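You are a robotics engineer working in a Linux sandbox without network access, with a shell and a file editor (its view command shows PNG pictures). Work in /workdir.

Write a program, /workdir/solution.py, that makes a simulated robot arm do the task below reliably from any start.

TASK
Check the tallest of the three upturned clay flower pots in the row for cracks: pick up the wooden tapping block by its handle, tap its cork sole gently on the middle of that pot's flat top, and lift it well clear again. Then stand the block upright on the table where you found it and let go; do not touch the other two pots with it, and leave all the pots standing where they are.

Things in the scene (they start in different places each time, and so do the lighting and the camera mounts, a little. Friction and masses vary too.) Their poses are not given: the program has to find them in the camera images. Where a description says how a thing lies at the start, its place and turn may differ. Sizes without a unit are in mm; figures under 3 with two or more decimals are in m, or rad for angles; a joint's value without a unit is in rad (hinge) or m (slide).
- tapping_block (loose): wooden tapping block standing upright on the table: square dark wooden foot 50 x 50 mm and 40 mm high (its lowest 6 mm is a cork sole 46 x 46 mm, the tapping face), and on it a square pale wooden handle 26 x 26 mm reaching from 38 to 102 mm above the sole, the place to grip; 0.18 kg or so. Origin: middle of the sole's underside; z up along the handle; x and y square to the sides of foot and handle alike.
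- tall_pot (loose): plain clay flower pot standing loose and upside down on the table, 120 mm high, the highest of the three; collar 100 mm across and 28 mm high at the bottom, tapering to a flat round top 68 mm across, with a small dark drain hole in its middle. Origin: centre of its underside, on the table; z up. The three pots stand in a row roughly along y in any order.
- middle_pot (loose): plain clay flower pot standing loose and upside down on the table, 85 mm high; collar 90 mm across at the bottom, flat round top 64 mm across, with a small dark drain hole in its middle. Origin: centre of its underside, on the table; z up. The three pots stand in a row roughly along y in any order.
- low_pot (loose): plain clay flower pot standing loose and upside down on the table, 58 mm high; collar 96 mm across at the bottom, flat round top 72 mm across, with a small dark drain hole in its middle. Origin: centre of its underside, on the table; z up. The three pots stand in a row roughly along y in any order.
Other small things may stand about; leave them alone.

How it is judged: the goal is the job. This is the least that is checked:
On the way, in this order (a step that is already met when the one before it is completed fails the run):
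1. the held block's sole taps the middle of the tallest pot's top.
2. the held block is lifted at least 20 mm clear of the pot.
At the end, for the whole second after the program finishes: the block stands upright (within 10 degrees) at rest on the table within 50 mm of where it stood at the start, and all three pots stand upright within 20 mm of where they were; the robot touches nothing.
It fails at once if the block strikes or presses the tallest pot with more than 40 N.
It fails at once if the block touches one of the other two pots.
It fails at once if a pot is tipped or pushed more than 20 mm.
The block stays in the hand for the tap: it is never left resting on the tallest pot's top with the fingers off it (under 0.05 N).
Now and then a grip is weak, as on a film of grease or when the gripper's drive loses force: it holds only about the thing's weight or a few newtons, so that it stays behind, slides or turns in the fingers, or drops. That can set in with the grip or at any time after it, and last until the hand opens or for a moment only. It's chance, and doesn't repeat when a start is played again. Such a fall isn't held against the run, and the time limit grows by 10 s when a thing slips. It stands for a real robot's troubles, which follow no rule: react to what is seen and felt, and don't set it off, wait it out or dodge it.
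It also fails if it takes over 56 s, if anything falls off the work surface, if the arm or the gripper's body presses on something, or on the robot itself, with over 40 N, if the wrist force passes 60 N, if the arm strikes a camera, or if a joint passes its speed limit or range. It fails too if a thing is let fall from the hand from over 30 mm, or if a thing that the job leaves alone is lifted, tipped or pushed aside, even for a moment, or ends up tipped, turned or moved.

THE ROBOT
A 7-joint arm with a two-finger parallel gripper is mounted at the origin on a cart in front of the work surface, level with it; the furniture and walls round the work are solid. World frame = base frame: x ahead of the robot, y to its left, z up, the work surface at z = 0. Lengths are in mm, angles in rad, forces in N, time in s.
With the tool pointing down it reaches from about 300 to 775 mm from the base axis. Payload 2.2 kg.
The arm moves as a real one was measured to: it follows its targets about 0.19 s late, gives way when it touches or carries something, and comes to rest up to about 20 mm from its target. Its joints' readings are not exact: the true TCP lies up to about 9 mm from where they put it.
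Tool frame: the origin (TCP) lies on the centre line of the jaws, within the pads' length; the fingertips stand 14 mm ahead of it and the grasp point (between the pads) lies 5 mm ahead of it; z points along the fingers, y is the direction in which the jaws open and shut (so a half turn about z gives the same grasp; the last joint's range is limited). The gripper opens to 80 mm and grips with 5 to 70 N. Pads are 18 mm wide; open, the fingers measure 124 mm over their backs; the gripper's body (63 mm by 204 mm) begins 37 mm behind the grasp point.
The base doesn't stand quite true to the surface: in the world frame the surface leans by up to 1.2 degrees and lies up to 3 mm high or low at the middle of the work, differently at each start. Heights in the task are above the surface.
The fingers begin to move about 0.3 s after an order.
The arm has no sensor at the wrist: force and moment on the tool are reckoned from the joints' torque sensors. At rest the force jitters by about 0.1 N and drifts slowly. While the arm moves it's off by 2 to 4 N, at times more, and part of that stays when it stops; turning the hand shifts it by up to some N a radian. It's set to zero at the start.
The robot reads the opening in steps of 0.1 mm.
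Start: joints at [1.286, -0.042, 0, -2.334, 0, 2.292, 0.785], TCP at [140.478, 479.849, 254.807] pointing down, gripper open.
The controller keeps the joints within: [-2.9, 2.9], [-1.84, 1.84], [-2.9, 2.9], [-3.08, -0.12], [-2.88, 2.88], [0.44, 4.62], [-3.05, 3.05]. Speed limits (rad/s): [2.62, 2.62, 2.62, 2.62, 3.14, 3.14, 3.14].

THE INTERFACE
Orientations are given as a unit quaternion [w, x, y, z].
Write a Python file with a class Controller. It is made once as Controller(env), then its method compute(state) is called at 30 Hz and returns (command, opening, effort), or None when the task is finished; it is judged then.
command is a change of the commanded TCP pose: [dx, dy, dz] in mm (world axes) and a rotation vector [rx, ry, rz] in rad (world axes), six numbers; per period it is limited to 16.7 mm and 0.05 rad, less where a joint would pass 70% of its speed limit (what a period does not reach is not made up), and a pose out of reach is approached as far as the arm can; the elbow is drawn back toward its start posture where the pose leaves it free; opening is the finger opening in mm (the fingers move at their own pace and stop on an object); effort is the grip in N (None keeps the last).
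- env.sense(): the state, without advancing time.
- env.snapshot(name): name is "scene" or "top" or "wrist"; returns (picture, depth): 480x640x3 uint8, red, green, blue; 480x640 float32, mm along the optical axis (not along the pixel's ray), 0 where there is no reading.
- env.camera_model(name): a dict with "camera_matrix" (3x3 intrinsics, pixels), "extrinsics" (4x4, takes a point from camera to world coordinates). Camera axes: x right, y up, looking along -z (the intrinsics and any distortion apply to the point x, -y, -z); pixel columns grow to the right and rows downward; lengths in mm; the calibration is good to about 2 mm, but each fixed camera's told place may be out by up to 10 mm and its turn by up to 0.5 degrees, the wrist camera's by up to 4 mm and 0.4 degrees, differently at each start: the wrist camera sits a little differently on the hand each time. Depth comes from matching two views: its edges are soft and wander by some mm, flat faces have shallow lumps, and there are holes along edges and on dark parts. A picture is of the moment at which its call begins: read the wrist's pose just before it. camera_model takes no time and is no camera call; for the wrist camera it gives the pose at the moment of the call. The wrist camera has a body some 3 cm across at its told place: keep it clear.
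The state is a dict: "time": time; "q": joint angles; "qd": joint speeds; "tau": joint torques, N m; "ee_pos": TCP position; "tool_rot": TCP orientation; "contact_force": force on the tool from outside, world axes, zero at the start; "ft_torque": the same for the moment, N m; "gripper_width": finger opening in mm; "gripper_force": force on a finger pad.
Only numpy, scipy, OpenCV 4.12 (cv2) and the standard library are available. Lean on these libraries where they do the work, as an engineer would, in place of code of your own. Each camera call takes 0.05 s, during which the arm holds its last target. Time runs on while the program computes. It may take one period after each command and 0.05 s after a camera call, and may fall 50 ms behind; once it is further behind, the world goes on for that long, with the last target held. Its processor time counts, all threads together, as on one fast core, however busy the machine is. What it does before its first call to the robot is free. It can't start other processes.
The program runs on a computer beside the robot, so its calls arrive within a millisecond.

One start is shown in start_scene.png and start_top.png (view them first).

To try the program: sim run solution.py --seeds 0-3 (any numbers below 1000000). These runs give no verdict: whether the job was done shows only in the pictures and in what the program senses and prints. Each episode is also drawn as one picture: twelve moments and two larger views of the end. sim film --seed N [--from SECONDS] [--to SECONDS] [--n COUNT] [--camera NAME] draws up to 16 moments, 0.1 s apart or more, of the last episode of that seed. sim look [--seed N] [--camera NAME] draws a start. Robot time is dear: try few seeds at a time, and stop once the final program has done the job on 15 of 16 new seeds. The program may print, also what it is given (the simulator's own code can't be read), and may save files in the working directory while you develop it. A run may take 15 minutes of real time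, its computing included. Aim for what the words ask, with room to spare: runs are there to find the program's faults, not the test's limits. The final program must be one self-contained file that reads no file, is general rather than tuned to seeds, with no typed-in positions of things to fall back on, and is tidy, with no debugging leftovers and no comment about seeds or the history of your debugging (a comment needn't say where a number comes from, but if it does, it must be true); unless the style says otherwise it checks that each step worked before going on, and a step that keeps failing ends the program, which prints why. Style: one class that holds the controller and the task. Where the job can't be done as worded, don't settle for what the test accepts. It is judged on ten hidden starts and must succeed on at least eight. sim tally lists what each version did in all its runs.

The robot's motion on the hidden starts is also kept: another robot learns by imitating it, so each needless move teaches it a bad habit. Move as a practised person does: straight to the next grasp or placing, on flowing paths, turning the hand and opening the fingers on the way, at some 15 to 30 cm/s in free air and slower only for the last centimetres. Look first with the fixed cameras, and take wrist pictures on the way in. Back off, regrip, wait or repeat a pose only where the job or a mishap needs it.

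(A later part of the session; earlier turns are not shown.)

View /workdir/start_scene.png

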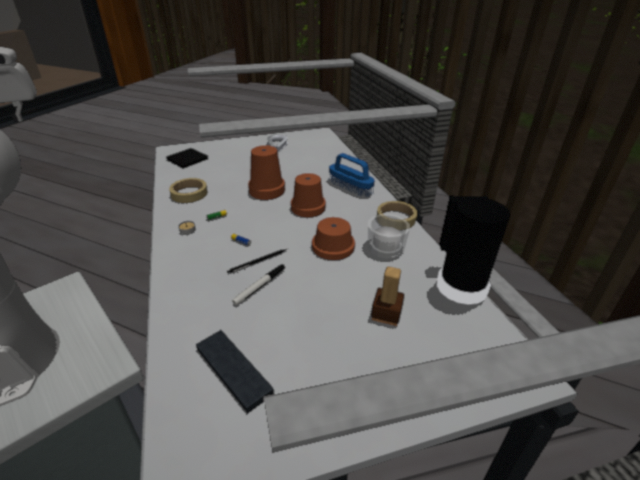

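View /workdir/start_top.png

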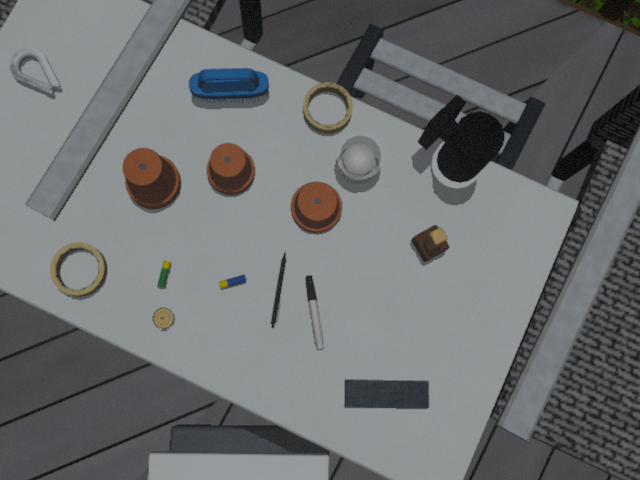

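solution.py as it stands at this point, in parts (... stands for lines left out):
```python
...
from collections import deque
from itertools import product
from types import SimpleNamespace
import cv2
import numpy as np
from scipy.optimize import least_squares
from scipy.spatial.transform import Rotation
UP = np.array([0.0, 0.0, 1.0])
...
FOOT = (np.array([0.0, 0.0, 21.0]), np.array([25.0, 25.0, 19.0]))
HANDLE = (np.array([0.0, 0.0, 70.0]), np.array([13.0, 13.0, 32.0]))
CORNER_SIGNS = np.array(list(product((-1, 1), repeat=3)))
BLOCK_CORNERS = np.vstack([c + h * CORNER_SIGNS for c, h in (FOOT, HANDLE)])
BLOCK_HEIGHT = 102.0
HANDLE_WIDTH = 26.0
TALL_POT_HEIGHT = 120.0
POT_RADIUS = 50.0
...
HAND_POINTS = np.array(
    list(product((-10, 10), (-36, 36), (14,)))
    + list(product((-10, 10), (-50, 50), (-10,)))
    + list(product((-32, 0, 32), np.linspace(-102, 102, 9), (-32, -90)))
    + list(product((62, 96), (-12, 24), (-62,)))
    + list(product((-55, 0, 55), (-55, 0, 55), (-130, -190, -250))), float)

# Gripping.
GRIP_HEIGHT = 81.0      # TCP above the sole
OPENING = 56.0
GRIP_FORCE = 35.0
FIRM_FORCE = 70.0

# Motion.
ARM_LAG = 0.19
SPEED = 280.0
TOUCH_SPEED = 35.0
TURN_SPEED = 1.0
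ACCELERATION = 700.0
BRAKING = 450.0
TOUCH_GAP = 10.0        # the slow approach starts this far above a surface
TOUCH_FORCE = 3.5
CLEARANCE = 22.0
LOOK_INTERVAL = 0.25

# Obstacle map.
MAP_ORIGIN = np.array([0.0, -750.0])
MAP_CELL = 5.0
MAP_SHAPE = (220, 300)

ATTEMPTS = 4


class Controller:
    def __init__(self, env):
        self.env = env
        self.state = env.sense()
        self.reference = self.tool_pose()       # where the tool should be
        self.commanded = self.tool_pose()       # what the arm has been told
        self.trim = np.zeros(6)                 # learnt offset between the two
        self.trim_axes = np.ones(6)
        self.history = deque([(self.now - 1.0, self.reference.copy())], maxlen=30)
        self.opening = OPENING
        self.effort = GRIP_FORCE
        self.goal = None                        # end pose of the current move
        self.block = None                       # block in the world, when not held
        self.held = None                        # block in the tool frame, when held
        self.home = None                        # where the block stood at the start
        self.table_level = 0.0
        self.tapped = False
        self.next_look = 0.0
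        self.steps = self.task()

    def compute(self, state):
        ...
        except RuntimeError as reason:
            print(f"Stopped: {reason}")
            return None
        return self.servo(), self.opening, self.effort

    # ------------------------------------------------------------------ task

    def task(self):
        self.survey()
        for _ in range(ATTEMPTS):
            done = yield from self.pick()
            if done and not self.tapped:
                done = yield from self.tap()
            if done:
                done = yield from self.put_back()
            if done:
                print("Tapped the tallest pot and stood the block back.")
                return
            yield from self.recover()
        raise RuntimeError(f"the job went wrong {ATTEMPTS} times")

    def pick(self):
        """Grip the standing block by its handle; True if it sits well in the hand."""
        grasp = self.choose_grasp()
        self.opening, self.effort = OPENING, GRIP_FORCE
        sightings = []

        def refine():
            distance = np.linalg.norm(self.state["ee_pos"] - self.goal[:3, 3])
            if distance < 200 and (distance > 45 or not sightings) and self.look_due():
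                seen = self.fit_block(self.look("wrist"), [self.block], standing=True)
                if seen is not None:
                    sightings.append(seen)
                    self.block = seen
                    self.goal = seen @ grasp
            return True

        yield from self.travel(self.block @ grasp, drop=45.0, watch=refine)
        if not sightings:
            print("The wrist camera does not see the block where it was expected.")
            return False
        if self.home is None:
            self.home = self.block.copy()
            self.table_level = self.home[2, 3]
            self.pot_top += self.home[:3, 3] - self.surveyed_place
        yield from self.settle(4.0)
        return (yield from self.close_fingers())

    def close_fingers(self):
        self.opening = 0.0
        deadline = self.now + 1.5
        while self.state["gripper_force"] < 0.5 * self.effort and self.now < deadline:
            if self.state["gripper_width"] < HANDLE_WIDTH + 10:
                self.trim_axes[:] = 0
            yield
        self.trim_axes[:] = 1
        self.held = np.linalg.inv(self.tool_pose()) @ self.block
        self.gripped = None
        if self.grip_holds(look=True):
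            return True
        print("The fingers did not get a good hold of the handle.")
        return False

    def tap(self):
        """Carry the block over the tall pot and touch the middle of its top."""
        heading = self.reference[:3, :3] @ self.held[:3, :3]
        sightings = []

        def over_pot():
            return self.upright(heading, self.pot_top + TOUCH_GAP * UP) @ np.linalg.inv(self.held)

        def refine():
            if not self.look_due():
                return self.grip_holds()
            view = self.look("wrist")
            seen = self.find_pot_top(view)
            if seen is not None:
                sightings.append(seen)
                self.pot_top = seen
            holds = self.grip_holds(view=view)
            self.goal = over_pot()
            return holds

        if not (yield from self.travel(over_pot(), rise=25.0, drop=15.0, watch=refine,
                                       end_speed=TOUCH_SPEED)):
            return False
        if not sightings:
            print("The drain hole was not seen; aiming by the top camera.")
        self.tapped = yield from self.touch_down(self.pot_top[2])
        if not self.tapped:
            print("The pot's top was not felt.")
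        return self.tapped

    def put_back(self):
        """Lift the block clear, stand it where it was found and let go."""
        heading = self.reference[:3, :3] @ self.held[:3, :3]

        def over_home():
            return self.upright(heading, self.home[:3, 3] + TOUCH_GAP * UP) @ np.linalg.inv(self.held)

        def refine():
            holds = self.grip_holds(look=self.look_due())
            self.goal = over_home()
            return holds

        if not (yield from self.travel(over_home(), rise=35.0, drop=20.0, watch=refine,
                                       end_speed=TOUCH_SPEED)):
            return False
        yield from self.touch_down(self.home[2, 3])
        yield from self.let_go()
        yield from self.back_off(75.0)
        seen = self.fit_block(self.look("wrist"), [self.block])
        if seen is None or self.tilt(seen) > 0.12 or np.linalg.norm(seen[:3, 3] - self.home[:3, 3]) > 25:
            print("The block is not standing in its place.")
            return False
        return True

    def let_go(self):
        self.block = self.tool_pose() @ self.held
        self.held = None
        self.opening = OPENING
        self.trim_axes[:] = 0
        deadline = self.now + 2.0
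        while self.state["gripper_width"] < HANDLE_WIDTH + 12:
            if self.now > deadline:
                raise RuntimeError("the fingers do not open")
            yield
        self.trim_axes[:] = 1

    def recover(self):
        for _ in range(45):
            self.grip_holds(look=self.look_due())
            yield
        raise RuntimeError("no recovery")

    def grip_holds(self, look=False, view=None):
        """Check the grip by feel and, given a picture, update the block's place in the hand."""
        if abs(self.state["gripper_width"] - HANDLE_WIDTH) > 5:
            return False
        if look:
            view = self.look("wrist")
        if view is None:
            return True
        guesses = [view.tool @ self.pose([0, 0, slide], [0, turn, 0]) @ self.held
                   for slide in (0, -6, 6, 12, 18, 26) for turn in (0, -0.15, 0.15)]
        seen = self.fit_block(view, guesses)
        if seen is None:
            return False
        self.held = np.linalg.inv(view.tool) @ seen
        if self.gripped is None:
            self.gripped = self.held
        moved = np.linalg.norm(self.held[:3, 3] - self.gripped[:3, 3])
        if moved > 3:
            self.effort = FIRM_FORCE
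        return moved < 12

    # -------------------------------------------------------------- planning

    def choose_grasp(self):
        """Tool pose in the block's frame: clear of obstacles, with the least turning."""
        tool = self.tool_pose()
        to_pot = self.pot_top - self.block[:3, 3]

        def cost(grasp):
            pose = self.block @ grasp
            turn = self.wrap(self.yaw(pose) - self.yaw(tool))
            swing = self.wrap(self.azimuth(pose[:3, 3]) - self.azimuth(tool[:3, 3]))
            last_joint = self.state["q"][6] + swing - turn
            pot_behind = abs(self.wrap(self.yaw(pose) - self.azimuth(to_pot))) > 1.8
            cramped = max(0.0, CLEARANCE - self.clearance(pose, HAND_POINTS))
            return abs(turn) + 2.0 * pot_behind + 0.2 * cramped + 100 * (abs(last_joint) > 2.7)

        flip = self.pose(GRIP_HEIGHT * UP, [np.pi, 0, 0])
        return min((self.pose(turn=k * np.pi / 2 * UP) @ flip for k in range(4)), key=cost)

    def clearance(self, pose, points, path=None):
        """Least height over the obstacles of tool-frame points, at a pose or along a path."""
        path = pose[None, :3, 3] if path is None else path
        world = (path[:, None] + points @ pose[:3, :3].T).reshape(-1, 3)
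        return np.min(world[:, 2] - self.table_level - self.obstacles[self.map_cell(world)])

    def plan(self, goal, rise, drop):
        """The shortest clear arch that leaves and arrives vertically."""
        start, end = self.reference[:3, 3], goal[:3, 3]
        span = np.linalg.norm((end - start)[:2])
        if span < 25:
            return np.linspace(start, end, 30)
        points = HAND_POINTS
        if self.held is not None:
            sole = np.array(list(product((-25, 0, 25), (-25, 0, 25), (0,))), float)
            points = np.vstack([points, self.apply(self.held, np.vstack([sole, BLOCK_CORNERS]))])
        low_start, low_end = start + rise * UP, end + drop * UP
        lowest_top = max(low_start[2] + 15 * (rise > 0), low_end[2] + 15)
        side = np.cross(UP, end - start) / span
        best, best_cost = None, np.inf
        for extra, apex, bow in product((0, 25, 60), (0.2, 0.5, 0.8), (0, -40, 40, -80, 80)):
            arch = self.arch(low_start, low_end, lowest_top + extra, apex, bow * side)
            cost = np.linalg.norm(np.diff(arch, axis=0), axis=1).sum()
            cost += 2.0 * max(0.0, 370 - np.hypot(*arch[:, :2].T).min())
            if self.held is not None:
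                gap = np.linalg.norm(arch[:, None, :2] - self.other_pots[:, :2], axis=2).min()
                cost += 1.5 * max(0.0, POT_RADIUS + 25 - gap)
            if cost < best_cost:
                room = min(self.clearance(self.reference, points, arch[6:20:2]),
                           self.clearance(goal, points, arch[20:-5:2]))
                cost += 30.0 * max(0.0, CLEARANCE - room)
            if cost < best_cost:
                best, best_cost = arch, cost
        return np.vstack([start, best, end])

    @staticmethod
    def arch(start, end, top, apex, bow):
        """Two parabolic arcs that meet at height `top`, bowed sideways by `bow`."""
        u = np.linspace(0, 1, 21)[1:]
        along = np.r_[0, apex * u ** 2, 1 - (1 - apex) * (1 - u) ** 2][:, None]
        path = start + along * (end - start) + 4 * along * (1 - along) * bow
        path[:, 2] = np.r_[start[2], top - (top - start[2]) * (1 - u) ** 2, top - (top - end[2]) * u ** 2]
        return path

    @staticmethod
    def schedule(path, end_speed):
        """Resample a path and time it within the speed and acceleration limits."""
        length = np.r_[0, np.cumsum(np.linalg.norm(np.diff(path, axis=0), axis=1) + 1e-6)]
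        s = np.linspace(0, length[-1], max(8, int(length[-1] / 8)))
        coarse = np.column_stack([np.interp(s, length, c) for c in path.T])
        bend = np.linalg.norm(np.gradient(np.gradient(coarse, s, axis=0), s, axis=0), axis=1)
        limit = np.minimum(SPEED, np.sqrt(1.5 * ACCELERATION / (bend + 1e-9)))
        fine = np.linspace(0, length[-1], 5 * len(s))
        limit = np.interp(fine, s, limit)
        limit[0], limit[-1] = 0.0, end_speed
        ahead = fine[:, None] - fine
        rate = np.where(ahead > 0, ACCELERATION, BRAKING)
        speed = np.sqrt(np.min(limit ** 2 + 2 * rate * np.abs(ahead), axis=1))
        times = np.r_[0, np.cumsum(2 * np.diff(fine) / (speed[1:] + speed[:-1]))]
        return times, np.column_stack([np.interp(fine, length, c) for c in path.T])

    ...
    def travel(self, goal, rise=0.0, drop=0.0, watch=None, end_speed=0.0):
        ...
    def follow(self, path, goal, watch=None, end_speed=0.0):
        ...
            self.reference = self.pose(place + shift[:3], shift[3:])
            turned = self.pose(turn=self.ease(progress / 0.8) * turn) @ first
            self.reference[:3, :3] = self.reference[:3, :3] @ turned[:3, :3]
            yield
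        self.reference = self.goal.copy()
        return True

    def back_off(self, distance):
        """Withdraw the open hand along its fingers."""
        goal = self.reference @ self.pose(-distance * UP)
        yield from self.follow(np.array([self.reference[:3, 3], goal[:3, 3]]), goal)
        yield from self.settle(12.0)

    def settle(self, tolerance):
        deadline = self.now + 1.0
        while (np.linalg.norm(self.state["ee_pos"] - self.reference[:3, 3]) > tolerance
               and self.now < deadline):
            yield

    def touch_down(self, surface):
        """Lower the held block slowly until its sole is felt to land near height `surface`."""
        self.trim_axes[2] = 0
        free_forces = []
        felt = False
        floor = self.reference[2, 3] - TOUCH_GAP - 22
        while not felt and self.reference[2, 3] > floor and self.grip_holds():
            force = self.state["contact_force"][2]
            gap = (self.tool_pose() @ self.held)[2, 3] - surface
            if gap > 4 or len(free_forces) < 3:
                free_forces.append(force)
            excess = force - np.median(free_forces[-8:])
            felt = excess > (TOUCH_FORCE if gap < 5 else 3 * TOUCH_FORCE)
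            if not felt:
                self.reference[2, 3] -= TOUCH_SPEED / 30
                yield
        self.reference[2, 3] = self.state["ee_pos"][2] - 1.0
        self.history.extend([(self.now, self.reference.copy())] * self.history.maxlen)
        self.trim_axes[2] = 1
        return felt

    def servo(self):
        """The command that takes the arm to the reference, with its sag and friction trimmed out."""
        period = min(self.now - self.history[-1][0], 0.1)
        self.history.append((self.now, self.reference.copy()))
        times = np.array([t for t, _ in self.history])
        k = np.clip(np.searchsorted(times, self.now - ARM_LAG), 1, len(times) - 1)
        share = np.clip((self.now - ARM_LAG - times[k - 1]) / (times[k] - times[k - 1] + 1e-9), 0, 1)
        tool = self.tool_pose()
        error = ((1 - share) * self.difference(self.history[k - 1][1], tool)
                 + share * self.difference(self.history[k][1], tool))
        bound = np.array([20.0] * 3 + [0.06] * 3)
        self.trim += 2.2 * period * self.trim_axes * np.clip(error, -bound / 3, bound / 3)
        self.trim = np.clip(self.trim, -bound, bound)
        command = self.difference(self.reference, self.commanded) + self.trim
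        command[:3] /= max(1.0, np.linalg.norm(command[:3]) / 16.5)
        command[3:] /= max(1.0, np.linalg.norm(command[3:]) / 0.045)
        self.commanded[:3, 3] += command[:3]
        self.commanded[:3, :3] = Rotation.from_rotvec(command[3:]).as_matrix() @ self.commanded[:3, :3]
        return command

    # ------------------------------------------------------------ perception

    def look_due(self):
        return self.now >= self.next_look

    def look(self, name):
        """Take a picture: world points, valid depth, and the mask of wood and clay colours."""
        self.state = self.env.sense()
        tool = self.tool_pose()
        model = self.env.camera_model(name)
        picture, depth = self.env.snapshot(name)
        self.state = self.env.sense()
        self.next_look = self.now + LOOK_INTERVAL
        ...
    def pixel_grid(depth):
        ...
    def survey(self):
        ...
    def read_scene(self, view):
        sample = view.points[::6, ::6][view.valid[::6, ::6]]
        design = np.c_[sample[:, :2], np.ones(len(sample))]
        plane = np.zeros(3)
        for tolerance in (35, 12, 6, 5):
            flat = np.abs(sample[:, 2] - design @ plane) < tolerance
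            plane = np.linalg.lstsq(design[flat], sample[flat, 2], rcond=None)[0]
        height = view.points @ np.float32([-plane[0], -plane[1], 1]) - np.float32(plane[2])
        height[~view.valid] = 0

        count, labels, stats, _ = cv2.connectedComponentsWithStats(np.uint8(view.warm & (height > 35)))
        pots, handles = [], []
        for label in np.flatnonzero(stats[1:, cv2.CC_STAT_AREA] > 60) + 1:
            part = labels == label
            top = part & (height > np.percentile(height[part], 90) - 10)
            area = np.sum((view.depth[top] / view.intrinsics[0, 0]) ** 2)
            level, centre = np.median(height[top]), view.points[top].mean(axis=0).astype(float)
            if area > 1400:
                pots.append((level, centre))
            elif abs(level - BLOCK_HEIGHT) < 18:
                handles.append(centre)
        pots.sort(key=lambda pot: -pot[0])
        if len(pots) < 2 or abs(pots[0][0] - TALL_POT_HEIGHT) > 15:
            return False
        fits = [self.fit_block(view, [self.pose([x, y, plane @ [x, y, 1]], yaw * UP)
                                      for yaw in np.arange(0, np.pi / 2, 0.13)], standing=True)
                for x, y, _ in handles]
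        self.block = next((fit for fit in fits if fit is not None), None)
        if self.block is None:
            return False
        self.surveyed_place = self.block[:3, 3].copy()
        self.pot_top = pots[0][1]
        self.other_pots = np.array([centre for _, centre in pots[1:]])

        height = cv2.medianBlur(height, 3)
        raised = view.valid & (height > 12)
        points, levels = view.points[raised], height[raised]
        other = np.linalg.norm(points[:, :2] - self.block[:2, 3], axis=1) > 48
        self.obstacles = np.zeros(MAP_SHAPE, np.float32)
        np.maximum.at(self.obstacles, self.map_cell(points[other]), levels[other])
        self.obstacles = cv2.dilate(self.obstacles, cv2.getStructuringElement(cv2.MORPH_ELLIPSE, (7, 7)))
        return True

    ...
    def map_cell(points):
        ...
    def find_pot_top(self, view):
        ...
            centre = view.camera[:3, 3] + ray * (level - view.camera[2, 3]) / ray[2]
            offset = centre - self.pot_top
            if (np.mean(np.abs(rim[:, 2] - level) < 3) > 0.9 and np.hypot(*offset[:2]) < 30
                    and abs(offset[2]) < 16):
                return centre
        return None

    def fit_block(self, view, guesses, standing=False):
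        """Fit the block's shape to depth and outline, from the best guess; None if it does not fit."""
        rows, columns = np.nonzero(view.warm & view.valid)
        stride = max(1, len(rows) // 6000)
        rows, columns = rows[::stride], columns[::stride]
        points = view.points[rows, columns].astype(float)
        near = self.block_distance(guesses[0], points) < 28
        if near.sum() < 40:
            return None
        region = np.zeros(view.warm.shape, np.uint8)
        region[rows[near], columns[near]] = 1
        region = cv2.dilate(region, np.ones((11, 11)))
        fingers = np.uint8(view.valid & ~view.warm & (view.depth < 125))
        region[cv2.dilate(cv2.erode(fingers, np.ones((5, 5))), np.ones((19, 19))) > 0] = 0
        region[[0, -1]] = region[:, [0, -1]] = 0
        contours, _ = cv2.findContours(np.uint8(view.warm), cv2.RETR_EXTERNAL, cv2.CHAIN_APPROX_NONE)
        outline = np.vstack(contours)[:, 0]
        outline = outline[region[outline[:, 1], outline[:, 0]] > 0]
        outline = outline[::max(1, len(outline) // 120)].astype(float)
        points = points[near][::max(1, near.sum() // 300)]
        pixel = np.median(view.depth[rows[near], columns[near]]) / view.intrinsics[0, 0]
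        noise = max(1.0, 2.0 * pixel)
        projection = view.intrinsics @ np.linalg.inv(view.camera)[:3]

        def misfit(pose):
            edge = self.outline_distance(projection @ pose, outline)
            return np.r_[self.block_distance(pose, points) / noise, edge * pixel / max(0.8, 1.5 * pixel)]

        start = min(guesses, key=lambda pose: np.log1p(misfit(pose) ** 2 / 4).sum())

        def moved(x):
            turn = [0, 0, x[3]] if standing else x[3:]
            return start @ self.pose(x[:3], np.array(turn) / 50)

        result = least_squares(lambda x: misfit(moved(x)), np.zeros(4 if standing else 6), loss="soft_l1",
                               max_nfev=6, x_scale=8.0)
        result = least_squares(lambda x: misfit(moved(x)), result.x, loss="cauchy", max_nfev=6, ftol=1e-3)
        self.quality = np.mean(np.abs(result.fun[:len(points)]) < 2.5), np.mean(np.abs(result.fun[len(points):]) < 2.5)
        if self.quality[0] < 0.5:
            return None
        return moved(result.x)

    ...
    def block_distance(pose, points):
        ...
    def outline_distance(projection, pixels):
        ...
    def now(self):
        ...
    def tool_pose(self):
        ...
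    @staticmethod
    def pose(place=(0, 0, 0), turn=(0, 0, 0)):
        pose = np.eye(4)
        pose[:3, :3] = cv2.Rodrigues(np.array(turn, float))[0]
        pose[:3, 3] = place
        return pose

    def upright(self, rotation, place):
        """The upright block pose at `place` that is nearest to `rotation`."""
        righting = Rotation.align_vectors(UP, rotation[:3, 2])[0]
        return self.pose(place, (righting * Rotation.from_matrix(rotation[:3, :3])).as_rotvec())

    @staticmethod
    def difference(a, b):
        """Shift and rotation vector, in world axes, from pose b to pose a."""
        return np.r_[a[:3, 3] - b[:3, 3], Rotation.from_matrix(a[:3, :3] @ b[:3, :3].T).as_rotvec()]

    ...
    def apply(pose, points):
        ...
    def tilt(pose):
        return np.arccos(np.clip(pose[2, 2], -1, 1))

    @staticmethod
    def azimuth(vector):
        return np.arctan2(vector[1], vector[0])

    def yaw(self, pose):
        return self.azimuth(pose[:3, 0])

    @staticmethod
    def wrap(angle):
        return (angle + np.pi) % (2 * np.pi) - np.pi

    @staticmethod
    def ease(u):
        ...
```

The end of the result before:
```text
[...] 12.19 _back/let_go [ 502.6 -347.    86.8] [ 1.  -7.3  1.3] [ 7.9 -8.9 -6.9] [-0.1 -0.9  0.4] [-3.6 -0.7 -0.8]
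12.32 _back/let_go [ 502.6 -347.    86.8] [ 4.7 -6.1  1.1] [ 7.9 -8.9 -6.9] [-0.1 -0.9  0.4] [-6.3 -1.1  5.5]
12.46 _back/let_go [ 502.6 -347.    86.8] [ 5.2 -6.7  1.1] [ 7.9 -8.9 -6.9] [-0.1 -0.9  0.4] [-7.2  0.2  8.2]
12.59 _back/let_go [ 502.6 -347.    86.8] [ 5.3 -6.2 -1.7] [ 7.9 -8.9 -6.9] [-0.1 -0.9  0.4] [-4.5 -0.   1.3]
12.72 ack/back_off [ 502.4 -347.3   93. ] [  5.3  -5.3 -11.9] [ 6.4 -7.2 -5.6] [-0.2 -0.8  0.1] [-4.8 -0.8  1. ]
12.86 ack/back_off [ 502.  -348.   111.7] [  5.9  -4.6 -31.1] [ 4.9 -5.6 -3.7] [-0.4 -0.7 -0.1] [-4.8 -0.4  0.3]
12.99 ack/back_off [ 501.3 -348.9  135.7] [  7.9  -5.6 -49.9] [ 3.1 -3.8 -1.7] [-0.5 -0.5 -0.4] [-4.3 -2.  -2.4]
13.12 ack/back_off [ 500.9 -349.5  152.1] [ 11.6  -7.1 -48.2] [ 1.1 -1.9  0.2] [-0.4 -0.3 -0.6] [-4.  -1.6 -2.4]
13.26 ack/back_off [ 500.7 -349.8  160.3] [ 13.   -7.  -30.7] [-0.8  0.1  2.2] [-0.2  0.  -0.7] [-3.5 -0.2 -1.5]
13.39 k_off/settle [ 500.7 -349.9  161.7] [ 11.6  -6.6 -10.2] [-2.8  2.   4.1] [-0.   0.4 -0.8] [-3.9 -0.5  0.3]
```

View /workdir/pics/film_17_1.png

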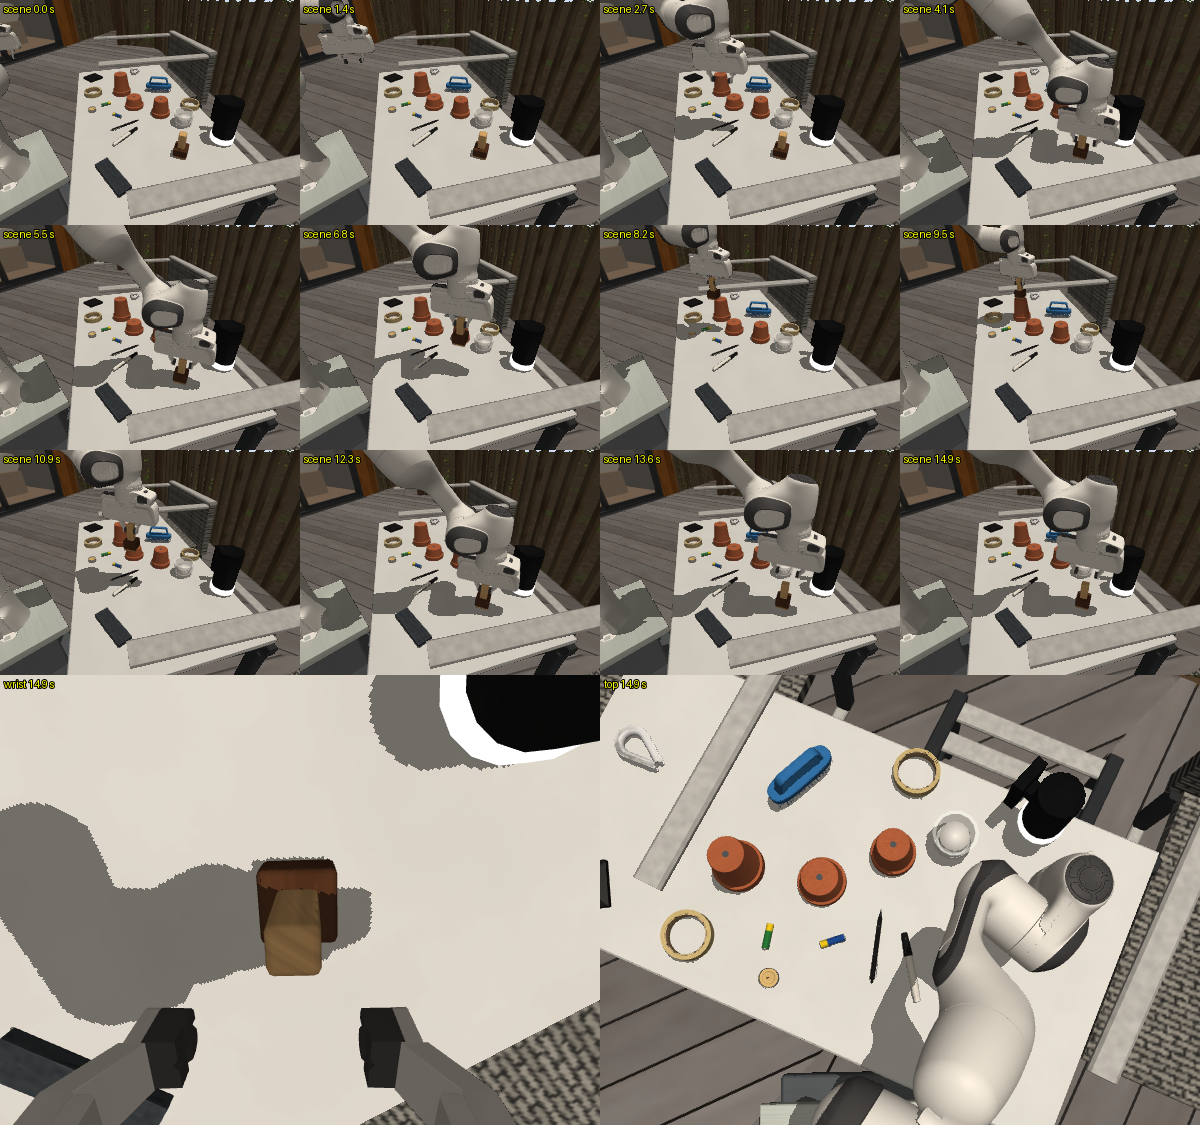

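```bash
cd /workdir; cat > edit.py <<'E'
s=open('solution.py').read()
def between(a,b,new):
    global s
    i=s.index(a); j=s.index(b,i); s=s[:i]+new+s[j:]
def rep(a,b):
    global s
    assert s.count(a)==1,(a,s.count(a)); s=s.replace(a,b)

between("# Gripping.","# Obstacle map.",'''# Which of the block's x, y, z shifts and x, y, z turns a fit may change.
STANDING = [0, 1, 2, 5]
JUST_GRIPPED = [0, 1, 2, 4]
IN_FINGERS = [0, 2, 4]
LOOSE = [0, 1, 2, 3, 4, 5]

# Gripping.
GRIP_HEIGHT = 80.0      # TCP above the sole
OPENING = 56.0
GRIP_FORCE = 35.0
FIRM_FORCE = 70.0
SLIP_NOTICED = 3.5      # slip at which the grip is tightened
SLIP_LIMIT = 9.0        # slip at which the block is set down for a new grip

# Motion.
ARM_LAG = 0.22
SPEED = 280.0
TOUCH_SPEED = 30.0
TURN_SPEED = 1.0
ACCELERATION = 700.0
BRAKING = 500.0
TOUCH_GAP = 8.0         # the slow approach starts this far above a surface
TOUCH_FORCE = 3.5
CLEARANCE = 22.0
LOOK_INTERVAL = 0.25

''')
rep("ATTEMPTS = 4","ATTEMPTS = 5")
rep("""        self.home = None  ""","""        self.gripped = None                     # the same, as it was when the fingers closed
        self.home = None  """)
rep("        self.tapped = False\n","        self.tapped = False                     # the tap and the lift after it are both done\n        self.last_firm = 0.0\n")
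between("    def task(self):","    # -------------------------------------------------------------- planning",'''    def task(self):
        self.survey()
        for _ in range(ATTEMPTS):
            gripped = yield from self.pick()
            if gripped:
                was_lying = self.is_lying(self.block)
                touched = False
                if not (was_lying or self.tapped):
                    touched = yield from self.tap()
                if (yield from self.put_back(was_lying, touched)):
                    if (yield from self.withdraw()) and self.tapped:
                        print("Tapped the tallest pot and stood the block back.")
                        return
            yield from self.find_block_again()
        raise RuntimeError(f"the job was not done after {ATTEMPTS} tries at gripping the block")

    def pick(self):
        """Grip the block by its handle; True if it sits well in the hand."""
        self.block, grasp = self.choose_grasp()
        lying = self.is_lying(self.block)
        self.opening, self.effort = OPENING, FIRM_FORCE if lying else GRIP_FORCE
        sightings = []

        def refine():
            distance = np.linalg.norm(self.state["ee_pos"] - self.goal[:3, 3])
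            if distance < 200 and (distance > 40 or not sightings) and self.look_due():
                seen = self.fit_block(self.look("wrist"), [self.block], LOOSE if lying else STANDING)
                if seen is not None:
                    sightings.append(seen)
                    self.block = seen
                    self.goal = seen @ grasp
            return bool(sightings) or distance > 80

        goal = self.block @ grasp
        move = self.difference(goal, self.reference)
        in_line = np.hypot(*move[:2]) < 12 and np.linalg.norm(move[3:]) < 0.25
        headroom = goal[2, 3] + (130 if lying else 55) - self.reference[2, 3]
        if headroom > 0 and not in_line:
            yield from self.shift(headroom * UP)
        if not (yield from self.travel(goal, drop=0 if in_line else 42, watch=refine)):
            print("The wrist camera does not see the block where it was expected.")
            return False
        if self.home is None:
            self.home = self.block.copy()
            self.table_level = self.home[2, 3]
            self.pot_top += self.home[:3, 3] - self.surveyed_place
        yield from self.settle(7.0)
        return (yield from self.close_fingers())

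    def close_fingers(self):
        self.opening = 0.0
        deadline = self.now + 1.2
        while self.state["gripper_force"] < 0.7 * self.effort and self.now < deadline:
            if self.state["gripper_width"] < HANDLE_WIDTH + 10:
                self.trim_axes[:] = 0
            yield
        self.trim_axes[:] = 1
        if self.now < deadline and self.handle_in_fingers():
            view = self.look("wrist")
            expected = np.linalg.inv(view.tool) @ self.block
            pitch = np.arctan2(expected[0, 2], -expected[2, 2])
            squared = self.pose(expected[:3, 3], [0, -pitch, 0]) @ self.pose(turn=[np.pi, 0, 0])
            seen = self.fit_block(view, [view.tool @ squared], JUST_GRIPPED, reach=12.0)
            if seen is not None:
                self.held = self.gripped = np.linalg.inv(view.tool) @ seen
                self.last_firm = self.now
                return True
        print("The fingers did not get a firm hold of the handle.")
        return False

    def tap(self):
        """Carry the block over the tall pot and touch the middle of its top; True if it did."""
        heading = self.reference @ self.held
        sightings = []

        def refine():
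            if self.look_due():
                view = self.look("wrist")
                self.track_block(view)
                seen = self.find_pot_top(view)
                if seen is not None:
                    sightings.append(seen)
                    self.pot_top = seen
            if not self.grip_is_sound():
                return False
            self.goal = self.hand_over(self.pot_top, heading)
            return True

        if not (yield from self.travel(self.hand_over(self.pot_top, heading), rise=35.0, drop=17.0,
                                       watch=refine, end_speed=TOUCH_SPEED)):
            print("The grip gave way on the way to the pot.")
            return False
        if not sightings:
            print("The drain hole was not seen; aiming by the top camera.")
        if (yield from self.touch_down(self.pot_top[2])):
            return True
        print("The sole was not felt to reach the pot.")
        return False

    def put_back(self, was_lying, touched):
        """Lift the block clear and lower it upright onto its place; True if it got there."""
        if not self.holding():
            return False
        heading = self.reference @ self.held
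        if was_lying:
            yield from self.shift(150 * UP)
            heading = self.choose_heading()
        elif np.linalg.norm((self.sole() - self.home[:3, 3])[:2]) < 12 and self.sole()[2] < self.table_level + 4:
            return True

        def refine():
            if self.look_due():
                self.track_block(self.look("wrist"))
                if touched and self.holding() and self.sole()[2] > self.pot_top[2] + 25:
                    self.tapped = True
            if not self.holding():
                return False
            self.goal = self.hand_over(self.home[:3, 3], heading)
            return True

        over_pot = np.linalg.norm((self.sole() - self.pot_top)[:2]) < 2 * POT_RADIUS
        rise = max(0.0, self.pot_top[2] + 45 - self.sole()[2]) if over_pot else 0.0
        if not (yield from self.travel(self.hand_over(self.home[:3, 3], heading), rise=rise, drop=22.0,
                                       watch=refine, end_speed=TOUCH_SPEED)):
            print("The block slipped out of the fingers.")
            return False
        if (yield from self.touch_down(self.table_level)):
            return True
        if self.holding():
            raise RuntimeError("the block does not reach the table at its place")
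        return False

    def withdraw(self):
        """Let go; if the job is done, draw the hand away and check that the block stands in its place."""
        self.block = self.tool_pose() @ self.held
        yield from self.open_fingers()
        leaning = self.reference[2, 2] > -0.95
        if not (self.tapped or leaning):
            return False
        yield from self.shift(-75 * self.reference[:3, 2])
        yield from self.settle(20.0)
        seen = self.fit_block(self.look("wrist"), [self.block], LOOSE)
        return (seen is not None and self.tilt(seen) < 0.12
                and np.linalg.norm(seen[:3, 3] - self.home[:3, 3]) < 25)

    def open_fingers(self):
        self.held = None
        self.opening = OPENING
        self.trim_axes[:] = 0
        deadline = self.now + 2.0
        while self.state["gripper_width"] < HANDLE_WIDTH + 10:
            if self.now > deadline:
                raise RuntimeError("the fingers do not open")
            yield
        self.trim_axes[:] = 1

    def find_block_again(self):
        """After a mishap, find where the block came to rest, moving the arm aside if it hides it."""
        yield from self.open_fingers()
        for moved_aside in (False, True):
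            if moved_aside:
                yield from self.shift(max(20.0, 280 - self.reference[2, 3]) * UP)
                aside = self.reference.copy()
                aside[:2, 3] = 380 * np.array([np.cos(0.6), np.sin(0.6)])
                yield from self.travel(aside)
            for name in ("wrist", "scene", "top"):
                previous = None
                for _ in range(5):
                    seen = self.search_block(self.look(name))
                    if seen is None:
                        break
                    if previous is not None and np.linalg.norm(seen[:3, 3] - previous[:3, 3]) < 4:
                        self.block = seen if self.is_lying(seen) else self.upright(seen, seen[:3, 3])
                        return
                    previous = seen
                    yield
        raise RuntimeError("the block is lost from sight")

    # ------------------------------------------------------------------ grip

    def handle_in_fingers(self):
        return abs(self.state["gripper_width"] - HANDLE_WIDTH) < 5

    def holding(self):
        return self.held is not None and self.handle_in_fingers()

    def sole(self):
        return (self.tool_pose() @ self.held)[:3, 3]

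    def slip(self):
        return np.linalg.norm(self.held[:3, 3] - self.gripped[:3, 3])

    def grip_is_sound(self):
        if self.state["gripper_force"] > 0.4 * GRIP_FORCE:
            self.last_firm = self.now
        return self.holding() and self.slip() < SLIP_LIMIT and self.now - self.last_firm < 0.4

    def track_block(self, view):
        """Update the block's place in the hand, and tighten the grip if it has moved."""
        if not self.holding():
            return
        guesses = [view.tool @ self.pose(turn=[0, turn, 0]) @ self.held @ self.pose(-slide * UP)
                   for slide in (0, -7, 7, 14, 21, 28) for turn in (0, -0.15, 0.15)]
        seen = self.fit_block(view, guesses, IN_FINGERS, reach=8.0)
        if seen is not None:
            self.held = np.linalg.inv(view.tool) @ seen
        if seen is None or self.slip() > SLIP_NOTICED:
            self.effort = FIRM_FORCE

''')
between("    def choose_grasp(self):","    def clearance(",'''    def hand_over(self, place, heading):
        """Tool pose that holds the block upright just above `place`."""
        return self.upright(heading, place + TOUCH_GAP * UP) @ np.linalg.inv(self.held)

    def choose_grasp(self):
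        """The block's pose, turned so that the jaws close along its y axis, and the tool pose in that frame."""
        blocks = [self.block @ self.pose(turn=k * np.pi / 2 * UP) for k in range(4)]
        straight = self.pose(GRIP_HEIGHT * UP, [np.pi, 0, 0])
        if not self.is_lying(self.block):
            bearing = self.azimuth(self.pot_top - self.block[:3, 3])

            def cost(block):
                pot_behind_camera = abs(self.wrap(self.azimuth(block[:3, 0]) - bearing)) > 1.8
                return self.awkwardness(block @ straight) + 2.0 * pot_behind_camera

            return min(blocks, key=cost), straight
        # A lying block is gripped aslant, so that the hand leans the other way once it is upright.
        options = []
        for block in sorted(blocks, key=lambda pose: -abs(pose[2, 0]))[:2]:
            side = np.sign(block[2, 0])
            for lean in (0.8, 1.05):
                grasp = self.pose([3 * side, 0, 0]) @ straight @ self.pose(turn=[0, -side * lean, 0])
                options.append((self.awkwardness(block @ grasp) + 2.0 * (side < 0), block, grasp))
        return min(options, key=lambda option: option[0])[1:]

    def choose_heading(self):
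        """The way to face the block when standing it up with a leaning hand."""
        headings = [self.pose(turn=yaw * UP) for yaw in np.arange(0, 2 * np.pi, 0.3)]
        return min(headings, key=lambda heading: self.awkwardness(self.hand_over(self.home[:3, 3], heading)))

    def awkwardness(self, pose):
        """Cost of a tool pose: turning to reach it, nearness to obstacles and to the arm's limits."""
        tool = self.tool_pose()
        turn = self.wrap(self.azimuth(pose[:3, 1]) - self.azimuth(tool[:3, 1]))
        swing = self.wrap(self.azimuth(pose[:3, 3]) - self.azimuth(tool[:3, 3]))
        last_joint = self.state["q"][6] + swing - turn
        wrist_radius = np.hypot(*(pose[:2, 3] - 210 * pose[:2, 2]))
        return (abs(turn) + 0.2 * max(0.0, CLEARANCE - self.clearance(pose, HAND_POINTS))
                + 0.03 * max(0.0, wrist_radius - 640, 350 - wrist_radius)
                + 20.0 * max(0.0, abs(last_joint) - 2.4))

''')
rep("""        if span < 25:
            return np.linspace(start, end, 30)
""","""        if span < 12:
            return np.array([start, start + rise * UP, end] if end[2] < start[2] + rise else [start, end])
""")
rep("""        limit[0], limit[-1] = 0.0, end_speed
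""","""        limit = np.minimum(limit, max(end_speed, 40.0) + 5.0 * (fine[-1] - fine))
        limit[0], limit[-1] = 0.0, end_speed
""")
between("    def back_off(","    def settle(",'''    def shift(self, offset):
        goal = self.pose(offset) @ self.reference
        yield from self.follow(np.array([self.reference[:3, 3], goal[:3, 3]]), goal)

''')
between("    def touch_down(","    # ------------------------------------------------------------ perception",'''    def touch_down(self, surface):
        """Lower the held block slowly until its sole lands near height `surface`; True if it did."""
        self.trim_axes[2] = 0
        free_forces = []
        felt = False
        floor = self.reference[2, 3] - TOUCH_GAP - 25
        while self.holding() and self.reference[2, 3] > floor:
            force = self.state["contact_force"][2]
            gap = self.sole()[2] - surface
            if gap > 3 or not free_forces:
                free_forces.append(force)
            felt = force - np.median(free_forces[-10:]) > (TOUCH_FORCE if gap < 4 else 3 * TOUCH_FORCE)
            if felt or gap < -6:
                break
            self.reference[2, 3] -= TOUCH_SPEED / 30
            yield
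        self.reference[2, 3] = self.state["ee_pos"][2] - 1.0
        self.history.extend([(self.now, self.reference.copy())] * self.history.maxlen)
        self.trim_axes[2] = 1
        self.next_look = self.now + 0.4
        if not felt:
            # In a weak grip the block lands without much force and slides up in the fingers.
            self.track_block(self.look("wrist"))
        return self.holding() and (felt or abs(self.sole()[2] - surface) < 3)

    def servo(self):
        """The command that takes the arm to the reference, with its sag and friction trimmed out."""
        period = min(self.now - self.history[-1][0], 0.1)
        self.history.append((self.now, self.reference.copy()))

        def past(age):
            return min(self.history, key=lambda entry: abs(self.now - age - entry[0]))[1]

        # The lag is only roughly known, so the trim is learnt at low speed and fades at high speed.
        speed = np.abs(self.difference(past(0.1), past(0.35))) / 0.25
        slowness = 1 / (1 + (speed / np.repeat([45.0, 0.2], 3)).max() ** 4)
        bound = np.repeat([20.0, 0.06], 3)
        error = np.clip(self.difference(past(ARM_LAG), self.tool_pose()), -bound / 2, bound / 2)
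        self.trim += period * self.trim_axes * (2.5 * slowness * error - 0.8 * (1 - slowness) * self.trim)
        self.trim = np.clip(self.trim, -bound, bound)

        command = self.difference(self.reference, self.commanded) + self.trim
        command[:3] /= max(1.0, np.linalg.norm(command[:3]) / 16.5)
        command[3:] /= max(1.0, np.linalg.norm(command[3:]) / 0.045)
        self.commanded[:3, 3] += command[:3]
        self.commanded[:3, :3] = self.pose(turn=command[3:])[:3, :3] @ self.commanded[:3, :3]
        return command

''')
rep("for yaw in np.arange(0, np.pi / 2, 0.13)], standing=True)","for yaw in np.arange(0, np.pi / 2, 0.13)], STANDING)")
between("    def fit_block(","    @staticmethod\n    def block_distance",'''    def search_block(self, view):
        """Find the block, standing or lying, as the wood-coloured thing that is not on the obstacle map."""
        rows, columns = np.nonzero(view.warm & view.valid)
        points = view.points[rows, columns]
        height = points[:, 2] - self.table_level
        new = (height > self.obstacles[self.map_cell(points)] + 14) & (height < 260)
        new &= np.hypot(points[:, 0], points[:, 1]) < 800
        for top in (self.pot_top, *self.other_pots):
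            new &= (np.hypot(*(points - top)[:, :2].T) > POT_RADIUS + 10) | (points[:, 2] > top[2] + 14)
        mask = np.zeros(view.warm.shape, np.uint8)
        mask[rows[new], columns[new]] = 1
        count, labels = cv2.connectedComponents(cv2.dilate(mask, np.ones((5, 5))))
        label = labels[rows[new], columns[new]]
        areas = np.bincount(label, (view.depth[rows[new], columns[new]] / view.intrinsics[0, 0]) ** 2, count)
        if areas.max() < 700:
            return None
        points = points[new][label == areas.argmax()].astype(float)
        top = points[points[:, 2] > np.percentile(points[:, 2], 97) - 10].mean(axis=0)
        standing = [self.pose(top - (BLOCK_HEIGHT - 3) * UP, yaw * UP) for yaw in np.arange(0, np.pi / 2, 0.26)]
        middle = np.r_[points[:, :2].mean(axis=0), top[2] - 22]
        lying = [self.pose(middle, yaw * UP) @ self.pose([-40, 0, 0], [0, np.pi / 2, 0])
                 for yaw in np.arange(0, 2 * np.pi, 0.3)]
        return self.fit_block(view, standing + lying, LOOSE, tries=3, agreement=0.7)

    def fit_block(self, view, guesses, freedoms, reach=28.0, tries=1, agreement=0.5):
        """Fit the block's shape to the depth and the outline near the best guesses; None if it does not fit."""
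        rows, columns = np.nonzero(view.warm & view.valid)
        stride = max(1, len(rows) // 6000)
        rows, columns = rows[::stride], columns[::stride]
        points = view.points[rows, columns].astype(float)
        near = np.linalg.norm(points - self.apply(guesses[0], 50 * UP), axis=1) < 110
        rows, columns, points = rows[near], columns[near], points[near]
        if len(points) < 40:
            return None
        pixel = np.median(view.depth[rows, columns]) / view.intrinsics[0, 0]
        noise = max(1.0, 2.0 * pixel)
        projection = view.intrinsics @ np.linalg.inv(view.camera)[:3]
        contour = self.free_contour(view)

        def misfit(pose, surface, outline):
            edge = self.outline_distance(projection @ pose, outline) * pixel / max(0.8, 1.5 * pixel)
            return np.r_[self.block_distance(pose, surface) / noise, edge]

        def mismatch(pose):
            errors = misfit(pose, self.thin(points, 500), self.thin(contour, 500))
            return np.sum(errors ** 2 / (errors ** 2 + 9))

        def refined(start):
            close = self.block_distance(start, points) < reach
            if close.sum() < 40:
                return None
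            region = np.zeros(view.warm.shape, np.uint8)
            region[rows[close], columns[close]] = 1
            region = cv2.dilate(region, np.ones((11, 11)))
            data = self.thin(points[close], 300), self.thin(contour[region[contour[:, 1], contour[:, 0]] > 0], 120)

            def moved(values):
                change = np.zeros(6)
                change[freedoms] = values
                return start @ self.pose(change[:3], change[3:] / 50)

            values = np.zeros(len(freedoms))
            for loss in ("soft_l1", "cauchy"):
                result = least_squares(lambda x: misfit(moved(x), *data), values, loss=loss,
                                       x_scale=8.0, ftol=1e-3, max_nfev=7)
                values = result.x
            fits = np.mean(np.abs(result.fun[:len(data[0])]) < 2.5) > agreement
            return moved(values) if fits else None

        poses = [refined(start) for start in sorted(guesses, key=mismatch)[:tries]]
        return min((pose for pose in poses if pose is not None), key=mismatch, default=None)

    @staticmethod
    def free_contour(view):
        """Outline pixels of the warm-coloured things, save where the fingers or the frame cut them off."""
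        fingers = np.uint8(view.valid & ~view.warm & (view.depth < 125))
        hidden = cv2.dilate(cv2.erode(fingers, np.ones((5, 5))), np.ones((19, 19)))
        hidden[[0, -1]] = hidden[:, [0, -1]] = 1
        contours, _ = cv2.findContours(np.uint8(view.warm), cv2.RETR_EXTERNAL, cv2.CHAIN_APPROX_NONE)
        pixels = np.vstack(contours)[:, 0]
        return pixels[hidden[pixels[:, 1], pixels[:, 0]] == 0]

    @staticmethod
    def thin(items, count):
        return items[::max(1, len(items) // count)]

''')
rep('''    def upright(self, rotation, place):
        """The upright block pose at `place` that is nearest to `rotation`."""
        righting = Rotation.align_vectors(UP, rotation[:3, 2])[0]
        return self.pose(place, (righting * Rotation.from_matrix(rotation[:3, :3])).as_rotvec())
''','''    def upright(self, heading, place):
        """The upright block pose at `place` that faces the same way as the pose `heading`."""
        return self.pose(place, (self.azimuth(heading[:3, 1]) - np.pi / 2) * UP)

    def is_lying(self, block):
        return self.tilt(block) > 0.5
''')
rep('''    def yaw(self, pose):
        return self.azimuth(pose[:3, 0])

''','')
open('solution.py','w').write(s)
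E
python3 edit.py; rm data/run_*; cat solution.py tail.py > dev.py; sim run dev.py --seeds 4-9
```

```text
seed 4: ran (12.92 s, 0.12 s of it while the program computed)
  peaks (forces smoothed over 0.04 s; joint_speed as a share of its limit): {'wrist_N': 5.0, 'joint_speed': 0.38}
  printed:
     0.05 pick/travel              err [-0.5  0.6 -0. ] Fz 0.0 w 80.5 g 0 
     3.89 pick/settle              err [-6.6  5.2  4.7] Fz -0.6 w 56.0 g 0 
     4.22 pick/close_fingers       err [-3.6  4.2 -3.3] Fz 0.7 w 56.0 g 0 
     4.94 tap/travel               err [ 1.9 -1.  -2.8] Fz -1.6 w 25.9 g 35 held [-2.   1.3 77.1] tilt 2.4 sole-home [ 2.5 -3.3  0.9]
     7.22 tap/touch_down           err [-7.6  1.4  6.2] Fz -1.2 w 25.9 g 35 held [-1.4  1.3 77.4] tilt 1.9 sole-pot [-6.7  2.9 13.3]
     7.39 put_back/travel          err [-5.   1.3  0.2] Fz 10.3 w 25.9 g 35 held [-1.4  1.3 77.4] tilt 1.9 sole-pot [-5.2  2.5  0.6]
     9.88 put_back/touch_down      err [-8.9  5.5  6.1] Fz -0.8 w 25.9 g 35 held [-2.   1.3 77.2] tilt 2.3 sole-home [-11.1   5.1  13.1]
    10.28 withdraw/open_fingers    err [-4.8  5.2  1. ] Fz 3.0 w 25.9 g 35 
    10.74 withdraw/shift           err [-2.3  3.2  0.4] Fz -0.2 w 38.3 g 0 
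    Tapped the tallest pot and stood the block back.
    11.56                          err [ 8.6 -3.8 -8.2] Fz -0.4 w 56.0 g 0 
    log 3410_915
seed 5: ran (11.52 s, 0.13 s of it while the program computed)
  peaks (forces smoothed over 0.04 s; joint_speed as a share of its limit): {'wrist_N': 6.51, 'joint_speed': 0.36}
  printed:
     0.05 pick/travel              err [-0.6  0.6  0. ] Fz 0.0 w 80.5 g 0 
     3.86 pick/settle              err [-4.3  5.7  5.3] Fz 0.9 w 56.0 g 0 
     4.12 pick/close_fingers       err [-3.   4.7 -3.5] Fz 1.0 w 56.0 g 0 
     4.84 tap/travel               err [ 1.9 -2.5 -2.5] Fz -1.8 w 25.9 g 35 held [ 0.8  2.2 77.5] tilt 1.0 sole-home [ 4.2 -2.1  0.8]
     6.34 tap/touch_down           err [-6.   7.7 13.1] Fz -0.5 w 25.9 g 35 held [ 2.   2.2 77.6] tilt 0.1 sole-pot [-5.9  9.4 20.2]
     6.74 put_back/travel          err [-4.5  3.2  0.2] Fz 3.1 w 25.9 g 35 held [ 2.   2.2 77.6] tilt 0.1 sole-pot [-5.1  4.2  1.3]
     8.49 put_back/touch_down      err [-4.1  4.2  2.2] Fz -2.3 w 25.9 g 35 held [ 0.9  2.2 77.5] tilt 0.9 sole-home [-5.9  3.8  9.2]
     8.86 withdraw/open_fingers    err [-3.   3.2  1. ] Fz 3.6 w 25.9 g 35 
     9.32 withdraw/shift           err [-1.   1.5  0.5] Fz 1.5 w 38.4 g 0 
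    Tapped the tallest pot and stood the block back.
    10.14                          err [ 9.8 -4.  -8.1] Fz -0.6 w 56.0 g 0 
    log 3017_1199
seed 6: ran (11.49 s, 0.12 s of it while the program computed)
  peaks (forces smoothed over 0.04 s; joint_speed as a share of its limit): {'wrist_N': 4.34, 'joint_speed': 0.28}
  printed:
     0.05 pick/travel              err [-0.5  0.6 -0. ] Fz 0.0 w 80.5 g 0 
     3.73 pick/settle              err [-5.5  2.8  6.1] Fz 1.1 w 56.0 g 0 
     3.76 pick/close_fingers       err [-5.5  2.8  3. ] Fz 0.7 w 56.0 g 0 
     4.47 tap/travel               err [ 1.4 -0.6 -3.7] Fz 1.5 w 25.9 g 35 held [-2.4  2.  77. ] tilt 1.9 sole-home [ 1.3 -3.4  0.1]
     6.09 tap/touch_down           err [-7.3  4.9  9.2] Fz 0.2 w 25.9 g 35 held [-1.8  2.  77.3] tilt 1.4 sole-pot [-6.6  6.2 16.2]
     6.69 put_back/travel          err [-1.8  0.6  0.2] Fz 3.5 w 25.9 g 35 held [-1.8  2.  77.3] tilt 1.4 sole-pot [-1.9  0.9 -0.3]
     8.51 put_back/touch_down      err [-1.6  1.3  8.2] Fz -0.5 w 25.9 g 35 held [-2.4  2.  76.9] tilt 1.9 sole-home [-3.2  0.7 15.2]
     8.84 withdraw/open_fingers    err [-2.3  2.1  1. ] Fz 3.0 w 25.9 g 35 
     9.31 withdraw/shift           err [-0.9  1.3  0.3] Fz 0.8 w 38.3 g 0 
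    Tapped the tallest pot and stood the block back.
    10.12                          err [ 9.3 -2.8 -7.7] Fz 1.0 w 56.0 g 0 
    log 3265_1191
seed 7: ran (12.38 s, 0.15 s of it while the program computed)
  peaks (forces smoothed over 0.04 s; joint_speed as a share of its limit): {'wrist_N': 6.23, 'joint_speed': 0.3}
  printed:
     0.05 pick/travel              err [-0.5  0.6  0. ] Fz 0.0 w 80.5 g 0 
     4.16 pick/close_fingers       err [-3.9  4.4  3.3] Fz 0.2 w 56.0 g 0 
     4.88 tap/travel               err [ 1.4 -1.6 -4.1] Fz -0.2 w 25.9 g 35 held [ 0.4 -0.1 76.1] tilt 0.7 sole-home [ 1.4 -1.   0.6]
     6.91 tap/touch_down           err [-4.9  5.8  8.6] Fz -0.4 w 25.9 g 35 held [ 0.8 -0.1 76.5] tilt 0.3 sole-pot [-3.7  7.3 15.6]
     7.11 put_back/travel          err [-4.2  3.4  0.2] Fz 11.8 w 25.9 g 35 held [ 0.8 -0.1 76.5] tilt 0.3 sole-pot [-4.5  4.6  0.7]
     9.34 put_back/touch_down      err [-3.2  2.6  8.1] Fz -1.9 w 25.9 g 35 held [ 0.1 -0.1 76.2] tilt 0.9 sole-home [-5.1  2.7 15.1]
     9.71 withdraw/open_fingers    err [-2.7  3.9  1. ] Fz 4.0 w 25.9 g 35 
    10.18 withdraw/shift           err [-1.6  2.6  0.1] Fz 0.2 w 38.3 g 0 
    Tapped the tallest pot and stood the block back.
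    10.99                          err [ 8.3 -5.9 -8.2] Fz 0.5 w 56.0 g 0 
    log 3104_1084
seed 8: ran (12.32 s, 0.06 s of it while the program computed)
  peaks (forces smoothed over 0.04 s; joint_speed as a share of its limit): {'wrist_N': 3.22, 'joint_speed': 0.41}
  printed:
     0.05 pick/travel              err [-0.6  0.6 -0. ] Fz 0.0 w 80.5 g 0 
     3.77 pick/settle              err [-3.9  9.1  7.1] Fz 0.2 w 56.0 g 0 
     4.10 pick/close_fingers       err [-2.8  5.6 -2.3] Fz -0.4 w 56.0 g 0 
     4.82 tap/travel               err [ 1.2 -1.9 -3. ] Fz -1.2 w 25.9 g 35 held [-0.1  0.7 77.3] tilt 1.7 sole-home [ 1.8 -2.   0.4]
     6.75 tap/touch_down           err [-9.3  1.4  8.7] Fz -1.7 w 25.9 g 35 held [-0.1  0.7 77.6] tilt 1.7 sole-pot [-9.2  1.1 15.7]
     7.15 put_back/travel          err [-4.4  1.   0.2] Fz 1.7 w 25.9 g 35 held [-0.1  0.7 77.6] tilt 1.7 sole-pot [-5.2  0.6 -0.4]
     9.28 put_back/touch_down      err [-7.   8.2  9.1] Fz -1.8 w 25.9 g 35 held [-0.3  0.7 77.3] tilt 1.8 sole-home [-8.5  8.6 16.1]
     9.68 withdraw/open_fingers    err [-3.4  6.7  1. ] Fz 4.6 w 25.9 g 35 
    10.15 withdraw/shift           err [-1.1  3.8  0.7] Fz -0.5 w 38.3 g 0 
    Tapped the tallest pot and stood the block back.
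    10.97                          err [ 8.9 -2.9 -7.7] Fz -1.2 w 56.0 g 0 
    log 3093_899
seed 9: ran (11.72 s, 0.05 s of it while the program computed)
  peaks (forces smoothed over 0.04 s; joint_speed as a share of its limit): {'wrist_N': 4.48, 'joint_speed': 0.34}
  printed:
     0.05 pick/travel              err [-0.5  0.6 -0. ] Fz 0.0 w 80.5 g 0 
     4.07 pick/settle              err [-5.5  3.8  4.6] Fz -1.0 w 56.0 g 0 
     4.10 pick/close_fingers       err [-5.2  4.4  1.6] Fz -3.1 w 56.0 g 0 
     4.82 tap/travel               err [ 0.8 -3.1 -4. ] Fz -2.0 w 25.9 g 35 held [-0.3  3.3 76.5] tilt 2.3 sole-home [ 3.9 -2.   0.3]
     6.47 tap/touch_down           err [3.9 4.  9.5] Fz -3.2 w 25.9 g 35 held [ 0.9  3.3 76.9] tilt 1.4 sole-pot [ 2.4  6.4 16.7]
     6.87 put_back/travel          err [0.5 0.6 0.2] Fz 3.9 w 25.9 g 35 held [ 0.9  3.3 76.9] tilt 1.4 sole-pot [-0.5  1.6  0.8]
     8.72 put_back/touch_down      err [-8.9  3.9  4.8] Fz -2.2 w 25.9 g 35 held [-0.6  3.3 76.4] tilt 2.5 sole-home [-11.    3.5  11.8]
     9.08 withdraw/open_fingers    err [-5.3  3.6  1. ] Fz 2.5 w 25.9 g 35 
     9.55 withdraw/shift           err [-2.5  2.5  0.3] Fz -0.8 w 38.3 g 0 
    Tapped the tallest pot and stood the block back.
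    10.37                          err [ 8.2 -3.5 -8.2] Fz -1.2 w 56.0 g 0 
    log 3195_896
seed 4 drawn, picture: /workdir/pics/film_23_4.png
seed 5 drawn, picture: /workdir/pics/film_23_5.png
seed 6 drawn, picture: /workdir/pics/film_23_6.png
seed 7 drawn, picture: /workdir/pics/film_23_7.png
seed 8 drawn, picture: /workdir/pics/film_23_8.png
seed 9 drawn, picture: /workdir/pics/film_23_9.png
6 run
```

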